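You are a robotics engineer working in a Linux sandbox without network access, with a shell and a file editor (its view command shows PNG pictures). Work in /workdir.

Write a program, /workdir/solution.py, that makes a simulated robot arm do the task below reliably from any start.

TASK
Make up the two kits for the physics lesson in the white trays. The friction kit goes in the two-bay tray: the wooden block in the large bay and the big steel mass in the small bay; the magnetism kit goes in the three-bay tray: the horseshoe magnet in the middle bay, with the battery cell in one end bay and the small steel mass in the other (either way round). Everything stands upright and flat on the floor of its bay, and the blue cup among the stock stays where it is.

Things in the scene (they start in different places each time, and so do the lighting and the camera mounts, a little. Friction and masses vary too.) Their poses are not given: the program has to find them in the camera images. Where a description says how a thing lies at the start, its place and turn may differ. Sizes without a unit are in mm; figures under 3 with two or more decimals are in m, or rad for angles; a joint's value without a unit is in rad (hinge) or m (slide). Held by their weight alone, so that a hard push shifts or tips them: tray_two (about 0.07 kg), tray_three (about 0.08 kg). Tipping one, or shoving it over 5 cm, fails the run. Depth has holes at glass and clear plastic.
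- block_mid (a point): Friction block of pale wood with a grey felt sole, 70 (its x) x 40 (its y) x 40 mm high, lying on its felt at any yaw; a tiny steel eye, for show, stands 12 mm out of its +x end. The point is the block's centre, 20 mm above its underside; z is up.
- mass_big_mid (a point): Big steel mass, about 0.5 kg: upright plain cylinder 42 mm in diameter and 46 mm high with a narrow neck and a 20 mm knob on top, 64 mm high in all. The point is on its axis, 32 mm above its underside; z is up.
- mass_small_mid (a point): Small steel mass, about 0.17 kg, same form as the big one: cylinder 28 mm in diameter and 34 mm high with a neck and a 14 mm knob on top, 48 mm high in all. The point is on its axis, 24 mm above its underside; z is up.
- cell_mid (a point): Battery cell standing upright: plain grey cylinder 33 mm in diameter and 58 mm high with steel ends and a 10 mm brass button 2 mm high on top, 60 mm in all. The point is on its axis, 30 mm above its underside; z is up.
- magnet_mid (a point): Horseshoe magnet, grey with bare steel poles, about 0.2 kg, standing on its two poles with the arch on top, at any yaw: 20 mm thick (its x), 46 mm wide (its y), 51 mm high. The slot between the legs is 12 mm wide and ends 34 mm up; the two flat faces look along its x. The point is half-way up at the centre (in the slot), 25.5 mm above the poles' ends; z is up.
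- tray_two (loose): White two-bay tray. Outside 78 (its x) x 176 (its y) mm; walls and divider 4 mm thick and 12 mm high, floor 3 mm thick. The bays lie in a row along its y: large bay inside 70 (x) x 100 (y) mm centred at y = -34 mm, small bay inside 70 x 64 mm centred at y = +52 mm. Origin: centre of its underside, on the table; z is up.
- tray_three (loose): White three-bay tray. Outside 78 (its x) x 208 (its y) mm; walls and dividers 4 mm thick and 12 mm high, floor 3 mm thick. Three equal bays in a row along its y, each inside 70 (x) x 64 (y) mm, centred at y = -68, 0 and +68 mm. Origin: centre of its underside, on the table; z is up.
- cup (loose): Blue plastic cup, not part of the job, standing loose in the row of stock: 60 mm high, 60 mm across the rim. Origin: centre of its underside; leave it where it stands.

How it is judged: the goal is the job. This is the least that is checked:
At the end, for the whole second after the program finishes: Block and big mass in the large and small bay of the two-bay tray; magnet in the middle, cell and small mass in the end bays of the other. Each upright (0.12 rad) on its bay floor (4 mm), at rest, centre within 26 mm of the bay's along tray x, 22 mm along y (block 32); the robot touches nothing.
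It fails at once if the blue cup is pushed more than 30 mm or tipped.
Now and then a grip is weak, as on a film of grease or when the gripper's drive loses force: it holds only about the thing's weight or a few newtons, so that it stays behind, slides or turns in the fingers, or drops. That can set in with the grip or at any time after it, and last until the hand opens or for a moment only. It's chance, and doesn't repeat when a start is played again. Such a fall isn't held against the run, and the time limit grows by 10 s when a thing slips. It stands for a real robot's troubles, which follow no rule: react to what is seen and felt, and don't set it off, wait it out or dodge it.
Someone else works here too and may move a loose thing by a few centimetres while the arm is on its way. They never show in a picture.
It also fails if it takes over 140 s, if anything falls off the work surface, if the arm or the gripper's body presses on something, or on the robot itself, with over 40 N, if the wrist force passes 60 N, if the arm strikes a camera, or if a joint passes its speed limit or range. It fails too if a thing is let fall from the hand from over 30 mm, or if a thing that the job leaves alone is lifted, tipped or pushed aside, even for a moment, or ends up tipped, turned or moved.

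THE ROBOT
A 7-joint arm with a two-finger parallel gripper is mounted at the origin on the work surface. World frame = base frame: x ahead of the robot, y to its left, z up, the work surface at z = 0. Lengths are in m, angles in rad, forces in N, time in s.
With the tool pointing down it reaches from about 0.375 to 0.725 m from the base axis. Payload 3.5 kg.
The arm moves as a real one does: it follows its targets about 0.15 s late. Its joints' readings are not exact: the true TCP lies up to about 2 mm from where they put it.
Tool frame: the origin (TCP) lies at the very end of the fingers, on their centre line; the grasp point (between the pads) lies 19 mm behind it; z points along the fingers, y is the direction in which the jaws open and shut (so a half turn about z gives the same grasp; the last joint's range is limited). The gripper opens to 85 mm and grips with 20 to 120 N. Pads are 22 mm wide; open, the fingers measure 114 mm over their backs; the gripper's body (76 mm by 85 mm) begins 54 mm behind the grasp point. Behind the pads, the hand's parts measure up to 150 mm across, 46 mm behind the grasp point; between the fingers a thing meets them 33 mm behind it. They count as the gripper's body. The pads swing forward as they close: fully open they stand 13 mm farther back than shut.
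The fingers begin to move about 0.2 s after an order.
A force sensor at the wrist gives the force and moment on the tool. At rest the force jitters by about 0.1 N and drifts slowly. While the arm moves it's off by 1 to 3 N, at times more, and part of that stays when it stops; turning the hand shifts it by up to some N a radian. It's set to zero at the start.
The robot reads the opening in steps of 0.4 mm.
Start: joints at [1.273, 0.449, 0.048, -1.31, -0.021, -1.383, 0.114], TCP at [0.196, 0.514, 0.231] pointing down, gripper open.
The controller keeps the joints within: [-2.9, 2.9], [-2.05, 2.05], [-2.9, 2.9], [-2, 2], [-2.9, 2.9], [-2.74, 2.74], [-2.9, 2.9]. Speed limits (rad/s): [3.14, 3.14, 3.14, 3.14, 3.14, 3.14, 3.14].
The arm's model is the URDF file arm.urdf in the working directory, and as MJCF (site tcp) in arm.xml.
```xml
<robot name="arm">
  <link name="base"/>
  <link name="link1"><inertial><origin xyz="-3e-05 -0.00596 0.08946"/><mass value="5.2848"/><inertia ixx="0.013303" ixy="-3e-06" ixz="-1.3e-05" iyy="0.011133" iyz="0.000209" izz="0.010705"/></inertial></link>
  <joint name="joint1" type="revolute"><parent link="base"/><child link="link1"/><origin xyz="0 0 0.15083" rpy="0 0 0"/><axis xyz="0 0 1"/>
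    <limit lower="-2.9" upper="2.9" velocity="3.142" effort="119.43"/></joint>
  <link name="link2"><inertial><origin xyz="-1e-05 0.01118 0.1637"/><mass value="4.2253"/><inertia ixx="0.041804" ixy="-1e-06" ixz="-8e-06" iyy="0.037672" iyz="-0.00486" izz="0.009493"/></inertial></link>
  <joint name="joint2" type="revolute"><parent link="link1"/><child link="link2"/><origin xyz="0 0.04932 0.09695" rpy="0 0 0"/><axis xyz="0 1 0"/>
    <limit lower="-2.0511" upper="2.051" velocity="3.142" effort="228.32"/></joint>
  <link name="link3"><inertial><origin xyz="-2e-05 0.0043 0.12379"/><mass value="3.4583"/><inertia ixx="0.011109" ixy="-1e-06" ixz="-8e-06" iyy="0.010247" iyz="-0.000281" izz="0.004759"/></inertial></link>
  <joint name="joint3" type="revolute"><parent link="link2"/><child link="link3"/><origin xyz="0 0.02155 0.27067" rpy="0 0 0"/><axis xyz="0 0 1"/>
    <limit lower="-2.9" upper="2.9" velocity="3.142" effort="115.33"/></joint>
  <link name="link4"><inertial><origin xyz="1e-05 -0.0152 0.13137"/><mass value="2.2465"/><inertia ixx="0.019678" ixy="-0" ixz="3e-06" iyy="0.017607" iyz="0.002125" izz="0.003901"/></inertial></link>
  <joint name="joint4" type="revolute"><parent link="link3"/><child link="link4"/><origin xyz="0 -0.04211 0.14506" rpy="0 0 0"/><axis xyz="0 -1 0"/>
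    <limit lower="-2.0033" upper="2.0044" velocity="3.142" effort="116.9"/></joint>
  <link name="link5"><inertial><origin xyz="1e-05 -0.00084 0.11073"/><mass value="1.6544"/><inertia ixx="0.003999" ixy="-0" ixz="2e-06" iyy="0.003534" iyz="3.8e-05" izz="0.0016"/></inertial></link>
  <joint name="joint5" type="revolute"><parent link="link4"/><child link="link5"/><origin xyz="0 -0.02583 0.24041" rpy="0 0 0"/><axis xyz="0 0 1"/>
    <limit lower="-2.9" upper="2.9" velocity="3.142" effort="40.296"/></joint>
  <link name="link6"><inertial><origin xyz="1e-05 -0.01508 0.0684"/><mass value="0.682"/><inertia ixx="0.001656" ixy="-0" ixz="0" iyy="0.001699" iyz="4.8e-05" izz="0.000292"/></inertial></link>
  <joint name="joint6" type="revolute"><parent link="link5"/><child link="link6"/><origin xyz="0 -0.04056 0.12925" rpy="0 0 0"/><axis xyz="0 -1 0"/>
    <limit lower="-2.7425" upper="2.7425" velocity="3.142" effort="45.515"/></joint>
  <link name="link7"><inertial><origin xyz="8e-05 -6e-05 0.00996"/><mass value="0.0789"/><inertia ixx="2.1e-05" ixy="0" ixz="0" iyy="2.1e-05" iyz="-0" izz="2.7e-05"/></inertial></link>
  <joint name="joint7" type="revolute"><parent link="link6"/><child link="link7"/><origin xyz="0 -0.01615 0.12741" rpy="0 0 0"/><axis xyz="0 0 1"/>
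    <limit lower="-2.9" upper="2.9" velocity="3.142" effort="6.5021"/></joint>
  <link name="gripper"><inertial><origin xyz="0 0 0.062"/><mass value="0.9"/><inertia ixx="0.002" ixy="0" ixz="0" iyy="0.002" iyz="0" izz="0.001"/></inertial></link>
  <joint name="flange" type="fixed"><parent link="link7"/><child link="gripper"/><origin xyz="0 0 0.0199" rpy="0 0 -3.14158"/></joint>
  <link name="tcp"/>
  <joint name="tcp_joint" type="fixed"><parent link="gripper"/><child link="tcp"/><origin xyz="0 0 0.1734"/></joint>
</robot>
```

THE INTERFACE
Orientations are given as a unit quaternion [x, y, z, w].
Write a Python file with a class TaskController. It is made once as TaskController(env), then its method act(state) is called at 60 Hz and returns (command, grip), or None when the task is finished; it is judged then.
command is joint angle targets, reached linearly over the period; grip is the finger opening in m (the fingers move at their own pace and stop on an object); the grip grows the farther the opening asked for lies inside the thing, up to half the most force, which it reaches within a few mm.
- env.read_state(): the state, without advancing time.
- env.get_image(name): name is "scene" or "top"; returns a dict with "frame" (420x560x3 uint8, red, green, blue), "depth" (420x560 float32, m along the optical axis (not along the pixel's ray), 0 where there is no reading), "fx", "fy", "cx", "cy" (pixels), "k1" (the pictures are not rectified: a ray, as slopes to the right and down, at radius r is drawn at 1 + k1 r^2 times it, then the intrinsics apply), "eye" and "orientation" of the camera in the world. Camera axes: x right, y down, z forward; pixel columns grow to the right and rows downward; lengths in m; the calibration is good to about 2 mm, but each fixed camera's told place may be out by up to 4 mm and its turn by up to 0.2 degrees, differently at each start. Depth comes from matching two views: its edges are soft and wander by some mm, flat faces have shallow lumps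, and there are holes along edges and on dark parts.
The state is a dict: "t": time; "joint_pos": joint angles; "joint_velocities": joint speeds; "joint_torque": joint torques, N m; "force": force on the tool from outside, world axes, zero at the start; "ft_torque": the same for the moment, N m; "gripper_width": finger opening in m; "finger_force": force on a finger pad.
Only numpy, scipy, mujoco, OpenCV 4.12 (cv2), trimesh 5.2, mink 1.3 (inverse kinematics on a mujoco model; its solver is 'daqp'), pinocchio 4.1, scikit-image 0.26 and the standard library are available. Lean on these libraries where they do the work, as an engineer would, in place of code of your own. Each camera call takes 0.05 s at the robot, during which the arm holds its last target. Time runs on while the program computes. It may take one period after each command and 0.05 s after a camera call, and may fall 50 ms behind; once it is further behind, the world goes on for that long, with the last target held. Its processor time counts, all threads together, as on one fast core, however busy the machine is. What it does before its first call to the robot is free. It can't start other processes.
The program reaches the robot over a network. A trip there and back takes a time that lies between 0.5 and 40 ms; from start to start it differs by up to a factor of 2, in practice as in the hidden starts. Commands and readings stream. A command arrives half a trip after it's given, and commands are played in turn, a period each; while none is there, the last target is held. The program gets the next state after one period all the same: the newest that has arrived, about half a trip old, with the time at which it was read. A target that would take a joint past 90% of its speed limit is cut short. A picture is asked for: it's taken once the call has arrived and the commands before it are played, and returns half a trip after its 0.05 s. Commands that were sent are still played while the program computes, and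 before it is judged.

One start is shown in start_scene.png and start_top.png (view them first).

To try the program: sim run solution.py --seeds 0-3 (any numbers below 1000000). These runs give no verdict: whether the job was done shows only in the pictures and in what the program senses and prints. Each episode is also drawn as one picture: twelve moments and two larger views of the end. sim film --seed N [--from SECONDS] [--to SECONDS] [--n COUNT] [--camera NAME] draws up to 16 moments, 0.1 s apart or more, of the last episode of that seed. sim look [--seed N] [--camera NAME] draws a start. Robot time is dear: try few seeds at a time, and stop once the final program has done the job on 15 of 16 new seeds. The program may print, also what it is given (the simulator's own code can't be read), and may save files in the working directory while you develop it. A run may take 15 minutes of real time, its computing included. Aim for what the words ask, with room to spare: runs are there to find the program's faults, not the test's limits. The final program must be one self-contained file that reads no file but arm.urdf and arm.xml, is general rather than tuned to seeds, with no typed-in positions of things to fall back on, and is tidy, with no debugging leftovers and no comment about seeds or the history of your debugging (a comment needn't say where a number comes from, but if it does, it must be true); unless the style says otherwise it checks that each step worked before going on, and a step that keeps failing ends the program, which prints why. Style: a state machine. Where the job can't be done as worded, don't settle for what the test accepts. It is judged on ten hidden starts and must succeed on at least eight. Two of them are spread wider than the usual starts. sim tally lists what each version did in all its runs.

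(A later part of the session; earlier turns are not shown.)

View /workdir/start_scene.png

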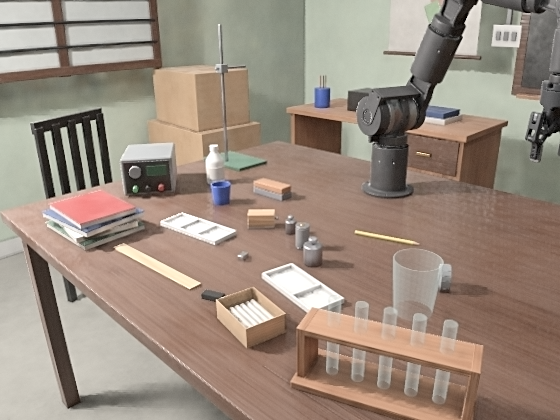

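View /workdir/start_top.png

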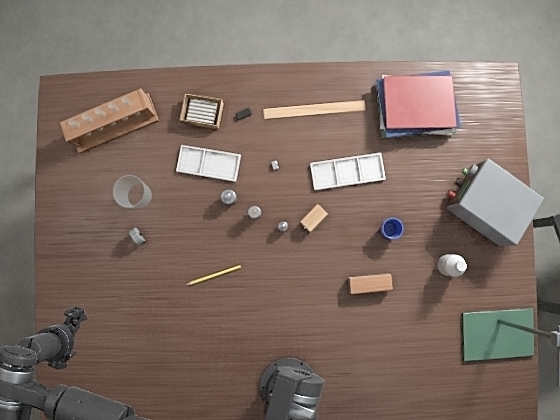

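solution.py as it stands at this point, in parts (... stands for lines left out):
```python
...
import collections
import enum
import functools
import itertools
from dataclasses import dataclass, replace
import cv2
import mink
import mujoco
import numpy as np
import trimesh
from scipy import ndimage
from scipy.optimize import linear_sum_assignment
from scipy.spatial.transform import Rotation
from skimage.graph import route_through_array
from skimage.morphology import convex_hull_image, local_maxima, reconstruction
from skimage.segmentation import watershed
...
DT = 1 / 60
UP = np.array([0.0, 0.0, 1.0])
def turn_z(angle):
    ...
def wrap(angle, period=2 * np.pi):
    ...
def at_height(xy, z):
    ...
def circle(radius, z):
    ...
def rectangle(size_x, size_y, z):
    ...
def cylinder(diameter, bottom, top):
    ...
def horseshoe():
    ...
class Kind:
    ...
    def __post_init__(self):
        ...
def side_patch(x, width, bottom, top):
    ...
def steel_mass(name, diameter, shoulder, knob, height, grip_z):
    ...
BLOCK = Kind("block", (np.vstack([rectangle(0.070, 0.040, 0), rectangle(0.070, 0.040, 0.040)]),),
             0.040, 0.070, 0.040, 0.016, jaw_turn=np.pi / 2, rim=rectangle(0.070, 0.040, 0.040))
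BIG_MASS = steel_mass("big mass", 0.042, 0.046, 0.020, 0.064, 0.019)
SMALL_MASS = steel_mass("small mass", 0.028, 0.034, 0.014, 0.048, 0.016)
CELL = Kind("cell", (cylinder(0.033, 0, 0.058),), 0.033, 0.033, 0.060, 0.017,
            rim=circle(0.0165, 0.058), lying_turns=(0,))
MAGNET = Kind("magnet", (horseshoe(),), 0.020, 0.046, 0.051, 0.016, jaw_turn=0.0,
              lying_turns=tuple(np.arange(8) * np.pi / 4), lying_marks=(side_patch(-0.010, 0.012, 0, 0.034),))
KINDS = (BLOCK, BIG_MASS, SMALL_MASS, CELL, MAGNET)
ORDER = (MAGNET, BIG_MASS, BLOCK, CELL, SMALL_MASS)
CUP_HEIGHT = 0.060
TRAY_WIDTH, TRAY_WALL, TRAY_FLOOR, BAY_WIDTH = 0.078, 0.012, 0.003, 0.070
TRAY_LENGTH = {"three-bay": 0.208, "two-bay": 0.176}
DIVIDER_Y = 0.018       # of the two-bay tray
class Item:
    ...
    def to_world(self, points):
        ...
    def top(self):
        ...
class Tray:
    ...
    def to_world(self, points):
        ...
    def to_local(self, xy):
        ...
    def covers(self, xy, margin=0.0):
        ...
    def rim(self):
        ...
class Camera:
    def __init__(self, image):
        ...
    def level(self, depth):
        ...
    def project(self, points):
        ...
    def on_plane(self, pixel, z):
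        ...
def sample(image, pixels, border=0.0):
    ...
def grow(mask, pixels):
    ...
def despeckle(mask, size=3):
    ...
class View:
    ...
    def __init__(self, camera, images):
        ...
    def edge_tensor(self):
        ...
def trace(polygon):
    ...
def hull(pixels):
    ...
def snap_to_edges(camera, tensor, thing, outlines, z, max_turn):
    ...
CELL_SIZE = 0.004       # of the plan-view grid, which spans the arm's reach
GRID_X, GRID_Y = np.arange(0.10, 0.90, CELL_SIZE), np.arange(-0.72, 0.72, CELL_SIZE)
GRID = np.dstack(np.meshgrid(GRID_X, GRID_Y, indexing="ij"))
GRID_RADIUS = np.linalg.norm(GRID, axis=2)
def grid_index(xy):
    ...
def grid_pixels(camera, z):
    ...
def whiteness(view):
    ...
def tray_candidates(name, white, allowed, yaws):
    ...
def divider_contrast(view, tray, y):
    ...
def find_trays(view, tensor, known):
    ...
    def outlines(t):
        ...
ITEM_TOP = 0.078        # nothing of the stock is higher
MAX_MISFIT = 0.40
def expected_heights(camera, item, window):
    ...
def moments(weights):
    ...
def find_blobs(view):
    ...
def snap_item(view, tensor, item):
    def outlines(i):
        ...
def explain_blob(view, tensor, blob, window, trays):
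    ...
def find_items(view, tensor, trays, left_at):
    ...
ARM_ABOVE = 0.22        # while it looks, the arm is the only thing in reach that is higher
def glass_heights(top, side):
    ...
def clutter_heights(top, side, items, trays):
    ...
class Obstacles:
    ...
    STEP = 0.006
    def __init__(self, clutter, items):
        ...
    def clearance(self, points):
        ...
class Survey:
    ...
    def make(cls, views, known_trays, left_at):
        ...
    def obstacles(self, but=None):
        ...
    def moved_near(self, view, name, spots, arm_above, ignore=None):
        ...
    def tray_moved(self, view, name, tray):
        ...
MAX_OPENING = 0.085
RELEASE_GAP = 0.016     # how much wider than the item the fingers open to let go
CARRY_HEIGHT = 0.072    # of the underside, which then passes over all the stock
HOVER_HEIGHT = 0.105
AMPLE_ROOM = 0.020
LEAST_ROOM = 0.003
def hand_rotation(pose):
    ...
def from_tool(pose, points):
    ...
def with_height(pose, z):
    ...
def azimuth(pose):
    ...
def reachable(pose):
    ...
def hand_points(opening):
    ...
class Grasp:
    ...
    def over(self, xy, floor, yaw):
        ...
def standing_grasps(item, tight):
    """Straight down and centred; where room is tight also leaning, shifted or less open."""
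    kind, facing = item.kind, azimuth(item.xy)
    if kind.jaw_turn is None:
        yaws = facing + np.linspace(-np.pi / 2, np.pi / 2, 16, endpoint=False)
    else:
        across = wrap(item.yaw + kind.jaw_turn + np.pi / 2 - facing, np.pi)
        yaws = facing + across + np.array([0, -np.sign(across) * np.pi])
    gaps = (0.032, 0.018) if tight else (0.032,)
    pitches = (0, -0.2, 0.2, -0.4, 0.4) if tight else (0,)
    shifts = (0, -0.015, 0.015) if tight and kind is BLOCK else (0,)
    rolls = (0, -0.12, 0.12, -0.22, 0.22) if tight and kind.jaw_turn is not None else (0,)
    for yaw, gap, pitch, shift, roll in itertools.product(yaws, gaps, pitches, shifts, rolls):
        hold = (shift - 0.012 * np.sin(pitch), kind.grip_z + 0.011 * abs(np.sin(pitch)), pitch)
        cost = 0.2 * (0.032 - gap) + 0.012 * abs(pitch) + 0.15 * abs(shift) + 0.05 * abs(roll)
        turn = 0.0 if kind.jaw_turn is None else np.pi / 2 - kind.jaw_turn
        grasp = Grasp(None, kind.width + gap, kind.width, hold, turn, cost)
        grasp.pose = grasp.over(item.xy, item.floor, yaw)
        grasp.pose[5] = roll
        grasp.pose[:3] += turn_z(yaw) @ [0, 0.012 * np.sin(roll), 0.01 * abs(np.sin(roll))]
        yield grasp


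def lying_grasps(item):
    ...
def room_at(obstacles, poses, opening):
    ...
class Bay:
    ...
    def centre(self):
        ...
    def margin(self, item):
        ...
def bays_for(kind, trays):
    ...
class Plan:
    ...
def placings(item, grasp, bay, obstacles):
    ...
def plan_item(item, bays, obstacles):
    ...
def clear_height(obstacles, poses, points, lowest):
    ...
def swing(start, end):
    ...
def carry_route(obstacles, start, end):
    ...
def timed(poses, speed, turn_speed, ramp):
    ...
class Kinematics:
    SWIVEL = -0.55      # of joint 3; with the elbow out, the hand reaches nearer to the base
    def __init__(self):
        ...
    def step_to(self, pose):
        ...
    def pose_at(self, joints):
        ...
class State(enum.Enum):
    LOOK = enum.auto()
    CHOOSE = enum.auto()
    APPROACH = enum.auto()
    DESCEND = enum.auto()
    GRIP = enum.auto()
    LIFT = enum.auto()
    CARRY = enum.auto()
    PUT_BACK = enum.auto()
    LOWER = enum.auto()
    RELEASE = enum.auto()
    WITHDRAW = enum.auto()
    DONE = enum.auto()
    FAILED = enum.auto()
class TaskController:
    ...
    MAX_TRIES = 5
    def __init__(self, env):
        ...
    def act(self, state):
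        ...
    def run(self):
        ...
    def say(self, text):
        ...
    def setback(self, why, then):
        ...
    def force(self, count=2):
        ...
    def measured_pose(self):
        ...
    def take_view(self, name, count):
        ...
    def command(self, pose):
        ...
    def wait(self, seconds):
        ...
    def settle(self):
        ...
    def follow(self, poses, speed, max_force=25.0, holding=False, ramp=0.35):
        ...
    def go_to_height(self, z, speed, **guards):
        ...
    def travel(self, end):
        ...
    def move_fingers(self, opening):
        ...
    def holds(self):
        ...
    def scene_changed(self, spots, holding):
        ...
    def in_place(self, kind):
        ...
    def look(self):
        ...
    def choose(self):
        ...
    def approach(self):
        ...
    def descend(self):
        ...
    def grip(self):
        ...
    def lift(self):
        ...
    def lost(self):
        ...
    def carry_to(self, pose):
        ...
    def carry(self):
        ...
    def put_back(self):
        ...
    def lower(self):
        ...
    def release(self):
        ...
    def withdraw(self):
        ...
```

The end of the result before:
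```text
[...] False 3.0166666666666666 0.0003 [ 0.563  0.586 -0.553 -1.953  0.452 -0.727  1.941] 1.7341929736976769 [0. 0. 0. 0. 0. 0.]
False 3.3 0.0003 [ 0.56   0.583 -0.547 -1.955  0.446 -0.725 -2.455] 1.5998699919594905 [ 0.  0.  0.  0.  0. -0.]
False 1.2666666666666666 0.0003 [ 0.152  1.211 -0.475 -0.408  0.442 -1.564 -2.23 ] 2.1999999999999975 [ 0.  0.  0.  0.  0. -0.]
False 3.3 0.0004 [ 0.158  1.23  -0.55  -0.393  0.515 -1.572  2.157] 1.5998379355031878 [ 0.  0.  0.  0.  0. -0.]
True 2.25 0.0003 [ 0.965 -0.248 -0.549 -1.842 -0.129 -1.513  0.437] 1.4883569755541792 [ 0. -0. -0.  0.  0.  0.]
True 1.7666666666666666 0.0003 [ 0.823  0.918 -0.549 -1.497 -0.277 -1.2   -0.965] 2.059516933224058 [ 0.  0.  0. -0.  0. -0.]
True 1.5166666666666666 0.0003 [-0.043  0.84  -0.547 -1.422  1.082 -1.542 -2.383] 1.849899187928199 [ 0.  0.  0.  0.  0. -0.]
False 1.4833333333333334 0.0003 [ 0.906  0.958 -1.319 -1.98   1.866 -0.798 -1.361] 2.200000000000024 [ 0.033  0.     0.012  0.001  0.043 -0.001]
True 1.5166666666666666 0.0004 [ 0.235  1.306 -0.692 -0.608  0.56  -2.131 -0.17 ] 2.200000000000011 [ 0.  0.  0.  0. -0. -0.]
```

```bash
cd /workdir; sed -i 's/0.05 \* abs(roll)/0.08 * abs(roll)/' solution.py; cat > dev/logged.py <<'E'
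import sys,os,pickle,numpy as np
sys.path.insert(0,'/workdir')
import solution as S
np.set_printoptions(precision=3,suppress=True,linewidth=200)
class Env:
    def __init__(s,env,o): s.env=env;s.o=o
    def read_state(s): return s.env.read_state()
    def get_image(s,n):
        im=s.env.get_image(n);s.o.images.append((s.o.sensed['t'],s.o.state.name,n,im));return im
class TaskController(S.TaskController):
    def __init__(s,env):
        s.images=[];s.log=[];s.last=None;s.ls=None;s.prev={}
        super().__init__(Env(env,s))
    def scene_changed(s,*a,**k):
        r=super().scene_changed(*a,**k)
        if r or s.survey.dbg>4 or getattr(s.survey,'dbg2',0)>2: print('      check',r,s.survey.dbg,getattr(s.survey,'dbg2',None))
        return r
    def act(s,st):
        try: r=super().act(st)
        except Exception:
            s.dump();raise
        s.log.append((st,s.state.name,s.pose.copy(),s.joints.copy(),s.opening))
        if s.survey is not s.ls and s.survey:
            s.ls=v=s.survey;o=[]
            for k,i in list(v.items.items())+list(v.trays.items()):
                n=getattr(k,'name',k);p=s.prev.get(n);s.prev[n]=i
                if p is not None and np.linalg.norm(p.xy-i.xy)>.004:
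                    if s.plan and k is s.plan.item.kind and np.linalg.norm(i.xy-s.plan.goal.xy)<.03: o.append(f'{n} err {np.round((i.xy-s.plan.goal.xy)*1000,1)} m{i.misfit:.2f} margin {max(b.margin(i) for b in S.bays_for(k,v.trays))*1000:.1f} touch {s.touch[0] if hasattr(s,"touch") else 0} {s.touch[1]*1000 if hasattr(s,"touch") else 0:.1f}')
                    else: o.append(f'{n} MOVED {np.round((i.xy-p.xy)*1000)} turn {S.wrap(i.yaw-p.yaw,np.pi):.2f} to {i.xy}')
                if getattr(i,'lying',0): o.append(n+' LYING')
            o+=[k.name+' MISSING' for k in S.KINDS if k not in v.items]
            if o: print('        ',' | '.join(o))
        if s.state.name=='APPROACH' and s.last!='APPROACH' and (s.plan.grasp.cost or s.plan.room<.015): print('        grasp',s.plan.grasp.pose,s.plan.grasp.opening,round(s.plan.room,3))
        s.last=s.state.name
        if r is None: s.dump()
        return r
    def dump(s):
        f='/workdir/data/r%d.pkl'%os.getpid();pickle.dump((s.log,s.images),open(f,'wb'));print(f)
E
cat > dev/go.sh <<'E'
cd /workdir; sim run ${2:-dev/logged.py} --seeds $1 > dev/log; awk '/^seed/{s=$2; sub(":","",s)} /pkl$/{print "mv "$1" data/run"s".pkl"}' dev/log | sh; grep -v -e 'pkl$' -e 'printed:' dev/log | sed 's/(forces smoothed.*limit)//'
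E
time sh dev/go.sh 0-1
```

```text
seed 0: stopped at 133.84 s: the program stopped with an error, or used up its computing time (133.84 s, 4.18 s of it while the program computed)
  peaks : {'wrist_N': 20.63, 'joint_speed': 0.5}
    Traceback (most recent call last):
      File "/workdir/dev/logged.py", line 35, in act
        if r is None: s.dump()
                      ~~~~~~^^
      File "/workdir/dev/logged.py", line 38, in dump
        f='/workdir/data/r%d.pkl'%os.getpid();pickle.dump((s.log,s.images),open(f,'wb'));print(f)
                                              ~~~~~~~~~~~^^^^^^^^^^^^^^^^^^^^^^^^^^^^^^^
    OSError: [Errno 27] File too large
       1.0 s  fetching the magnet
             magnet err [1.2 2. ] m0.08 margin 10.7 touch False 0.5
      15.4 s  fetching the big mass
             big mass err [-6.5 12.8] m0.07 margin -3.0 touch False 0.6
      28.0 s  fetching the big mass
             magnet MOVED [ 13. -10.] turn 0.11 to [ 0.653 -0.221] | big mass err [15.1 -5.1] m0.08 margin -0.5 touch False 0.6
      40.1 s  fetching the block
             block err [2.8 4.3] m0.14 margin 10.7 touch False 0.5
      54.1 s  fetching the magnet
          check True 32 0
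      60.1 s  things moved while the magnet was carried
             magnet err [-6.7 -8. ] m0.11 margin 5.3 touch False 0.2
      67.0 s  fetching the magnet
             magnet err [-3.8  2.6] m0.09 margin 8.1 touch False 0.2 | block MOVED [11. 14.] turn -0.02 to [0.607 0.036]
      79.1 s  fetching the block
          check True 39 0
      85.2 s  things moved while the block was carried
      88.1 s  the block touched down early
             block err [  2.8 -12.7] m0.17 margin -0.3 touch False 9.0
      91.9 s  fetching the block
      96.7 s  the grip did not fit the block
     100.1 s  fetching the block
     105.1 s  the grip did not fit the block
     108.6 s  fetching the block
     113.6 s  the grip did not fit the block
     117.1 s  fetching the block
     122.0 s  the grip did not fit the block
     125.4 s  fetching the block
     130.3 s  the grip did not fit the block
             block err [28.4  8.6] m0.22 margin -13.7 touch False 9.0
     133.8 s  giving up: the grip did not fit the block, 5 times
seed 1: stopped at 90.47 s: the program stopped with an error, or used up its computing time (90.47 s, 2.89 s of it while the program computed)
  peaks : {'wrist_N': 13.64, 'joint_speed': 0.67}
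    Traceback (most recent call last):
      File "/workdir/dev/logged.py", line 35, in act
        if r is None: s.dump()
                      ~~~~~~^^
      File "/workdir/dev/logged.py", line 38, in dump
        f='/workdir/data/r%d.pkl'%os.getpid();pickle.dump((s.log,s.images),open(f,'wb'));print(f)
                                              ~~~~~~~~~~~^^^^^^^^^^^^^^^^^^^^^^^^^^^^^^^
    OSError: [Errno 27] File too large
       0.9 s  fetching the magnet
      11.3 s  the magnet touched down early
             magnet err [-2.8  5.4] m0.09 margin 9.7 touch False 5.1
      15.3 s  fetching the magnet
      27.5 s  fetching the big mass
             big mass err [ 5.4 10.1] m0.08 margin 1.0 touch False 1.0
      40.4 s  fetching the block
            grasp [ 0.494 -0.254  0.016 -0.044  0.     0.   ] 0.057999999999999996 0.02
             block err [-2.8  4.9] m0.16 margin 9.5 touch False 0.7
      55.3 s  fetching the cell
             cell err [0.6 1.8] m0.10 margin 13.7 touch False 0.7
      68.5 s  fetching the small mass
      73.9 s  the small mass slipped out
      76.5 s  fetching the small mass
             small mass err [-2.5  4.1] m0.12 margin 13.8 touch False 0.9
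      90.5 s  both kits are made up
seed 0 drawn, picture: /workdir/pics/film_24_0.png
seed 1 drawn, picture: /workdir/pics/film_24_1.png
2 run

real	7m12.380s
user	0m0.054s
sys	0m0.061s
```

View /workdir/pics/film_24_0.png

```bash
cd /workdir; ls -la data/r*; sim tally
```

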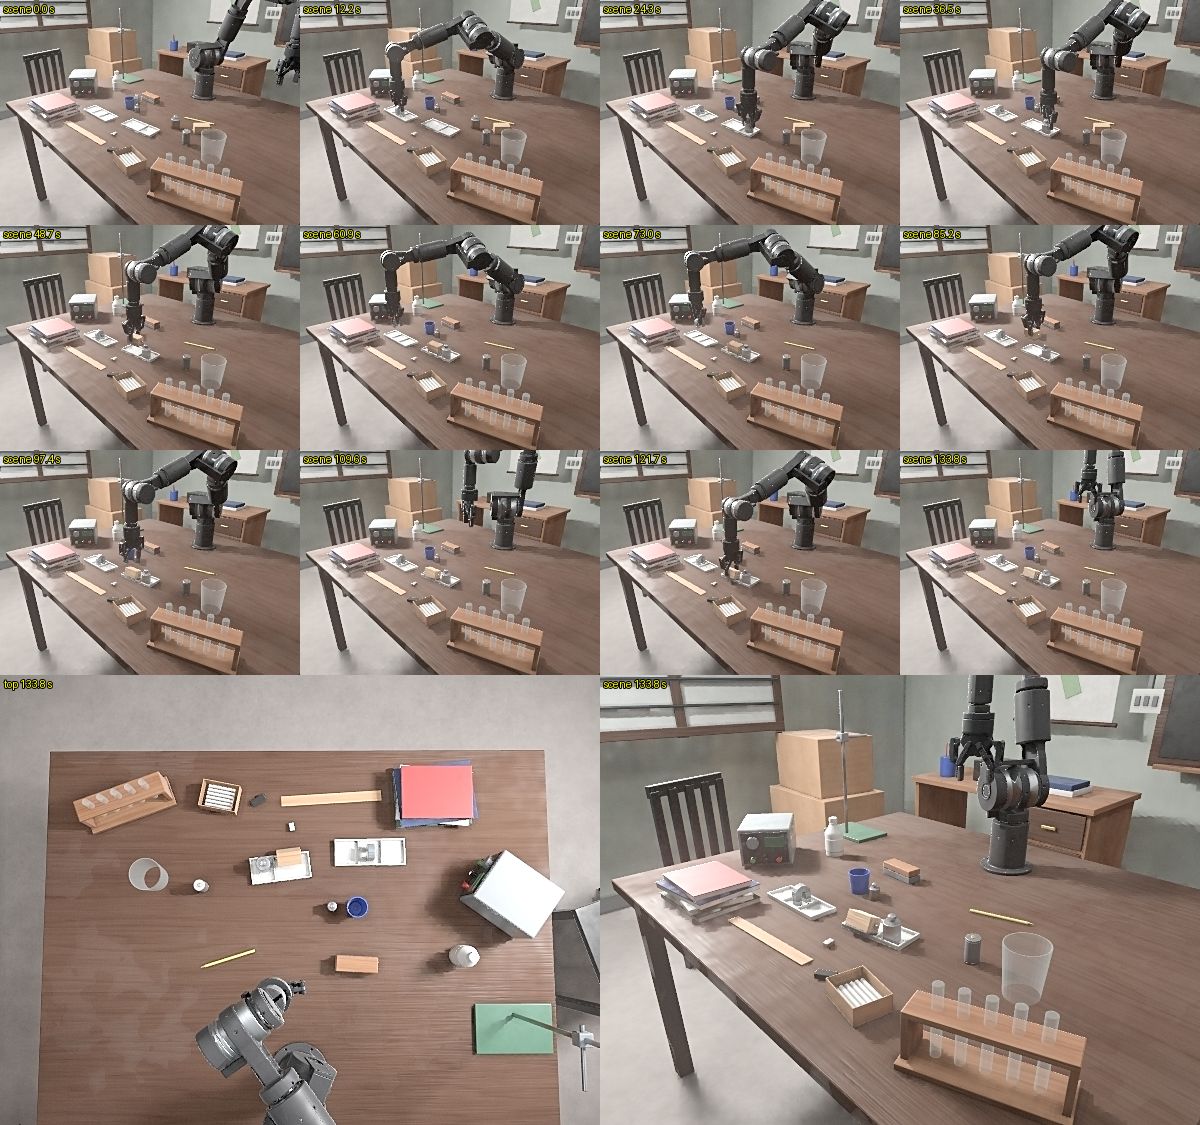

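```text
-rw-r--r-- 1 agent agent 67108864 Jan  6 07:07 data/r7867.pkl
-rw-r--r-- 1 agent agent 67108864 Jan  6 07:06 data/r7869.pkl
version 1, dev/grab.py: 2 runs, on seeds 0-1; peak wrist force 0 N, highest fall 0 mm, largest shift of a thing to be left alone 0 mm
version 2, dev/grab.py: 20 runs, on seeds 2-21; peak wrist force 0 N, highest fall 0 mm, largest shift of a thing to be left alone 0 mm
version 3, dev/logged.py: 2 runs, on seeds 0-1; peak wrist force 21 N, highest fall 0 mm, largest shift of a thing to be left alone 0 mm
The program as it stands hasn't run.
```

```bash
cd /workdir; cat > dev/rec.py <<'E'
import pickle,numpy as np
for f,s in(('r7867',0),('r7869',1)):
    u=pickle._Unpickler(open(f'data/{f}.pkl','rb'))
    try:u.load()
    except Exception as e:print(repr(e))
    st=u.metastack+[u.stack];log=st[0][0];ims=[x for x in st[1] if isinstance(x,tuple) and len(x)==4 and isinstance(x[3],dict)]
    print(len(log),len(ims),ims[-1][0],log[-1][0]['t']);pickle.dump((log,ims),open(f'data/run{s}.pkl','wb'))
E
python dev/rec.py; rm data/r78*; python -c "import matplotlib" ; cat > dev/t3.py <<'E'
import pickle,sys,time,os,itertools
os.chdir('/workdir');sys.path.insert(0,'/workdir');sys.path.insert(0,'/workdir/dev')
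from solution import *
def load(s):
    d=pickle.load(open(f'data/run{s}.pkl','rb'))
    if len(d)==2: return d
    log,_,metas=d;ims=[]
    for t,st,n,im in metas:
        im=dict(im);im['frame']=cv2.imdecode(im['frame'],1);im['depth']=cv2.imdecode(im['depth'],-1).astype(np.float32)/1e4;ims.append((t,st,n,im))
    return log,ims
def looks(ims):
    cams={}
    for (t,st),g in itertools.groupby(ims,key=lambda x:x[:2]):
        g=list(g);V={}
        for n in('top','scene'):
            I=[x[3] for x in g if x[2]==n]
            if I:
                if n not in cams:cams[n]=Camera(I[0])
                V[n]=View(cams[n],I)
        yield t,st,V
if __name__=='__main__':
  rows=[]
  for s in sys.argv[1:]:
    log,ims=load(s);tr={}
    for t,st,V in looks(ims):
        if st!='LOOK' or len(V)<2:continue
        Sv=Survey.make(V,tr,{});tr=Sv.trays;v=V['top'];cam=v.camera
        if t==0:continue
        print(s,round(t,1),[(k.name,round(float(i.misfit),2),(i.xy*1000).round(1).tolist()) for k,i in Sv.items.items() if i.floor])
        S=5;F=cv2.resize(v.colour[...,::-1].astype(np.uint8),None,fx=S,fy=S,interpolation=cv2.INTER_CUBIC);row=[]
        Z=cv2.resize(cv2.applyColorMap(np.clip((v.height+.01)/.08*255,0,255).astype(np.uint8),cv2.COLORMAP_TURBO),None,fx=S,fy=S,interpolation=0)
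        def dr(p):
            for A in(F,Z):cv2.polylines(A,[np.rint((p+.5)*S-.5).astype(np.int32)],True,(0,160,0))
        for k,i in Sv.items.items():
            dr(hull(cam.project(i.to_world(k.parts[0]))))
            if k.rim is not None:dr(cam.project(i.to_world(k.rim)))
        for x in tr.values():
            dr(cam.project(x.rim()));u,w=(cam.project(at_height(x.xy,.0))*S).astype(int);row+=[A[w-110:w+110,u-210:u+210] for A in(F,Z)]
        rows.append(np.hstack(row))
  cv2.imwrite('dev/m.png',np.vstack(rows[-8:]))
E
python dev/t3.py 0 1
```

View /workdir/dev/m.png

```text
EOFError()
7193 38 29.6833 133.8333
EOFError()
4840 39 34.1417 90.4667
0 14.6 [('magnet', 0.09, [640.6, -211.1])]
0 27.3 [('magnet', 0.1, [640.2, -210.9]), ('big mass', 0.08, [579.1, 116.8])]
1 14.4 [('magnet', 0.09, [694.4, -52.4])]
1 26.8 [('magnet', 0.11, [697.6, -52.3])]
Traceback (most recent call last):
  File "<string>", line 1, in <module>
    import matplotlib
ModuleNotFoundError: No module named 'matplotlib'
```

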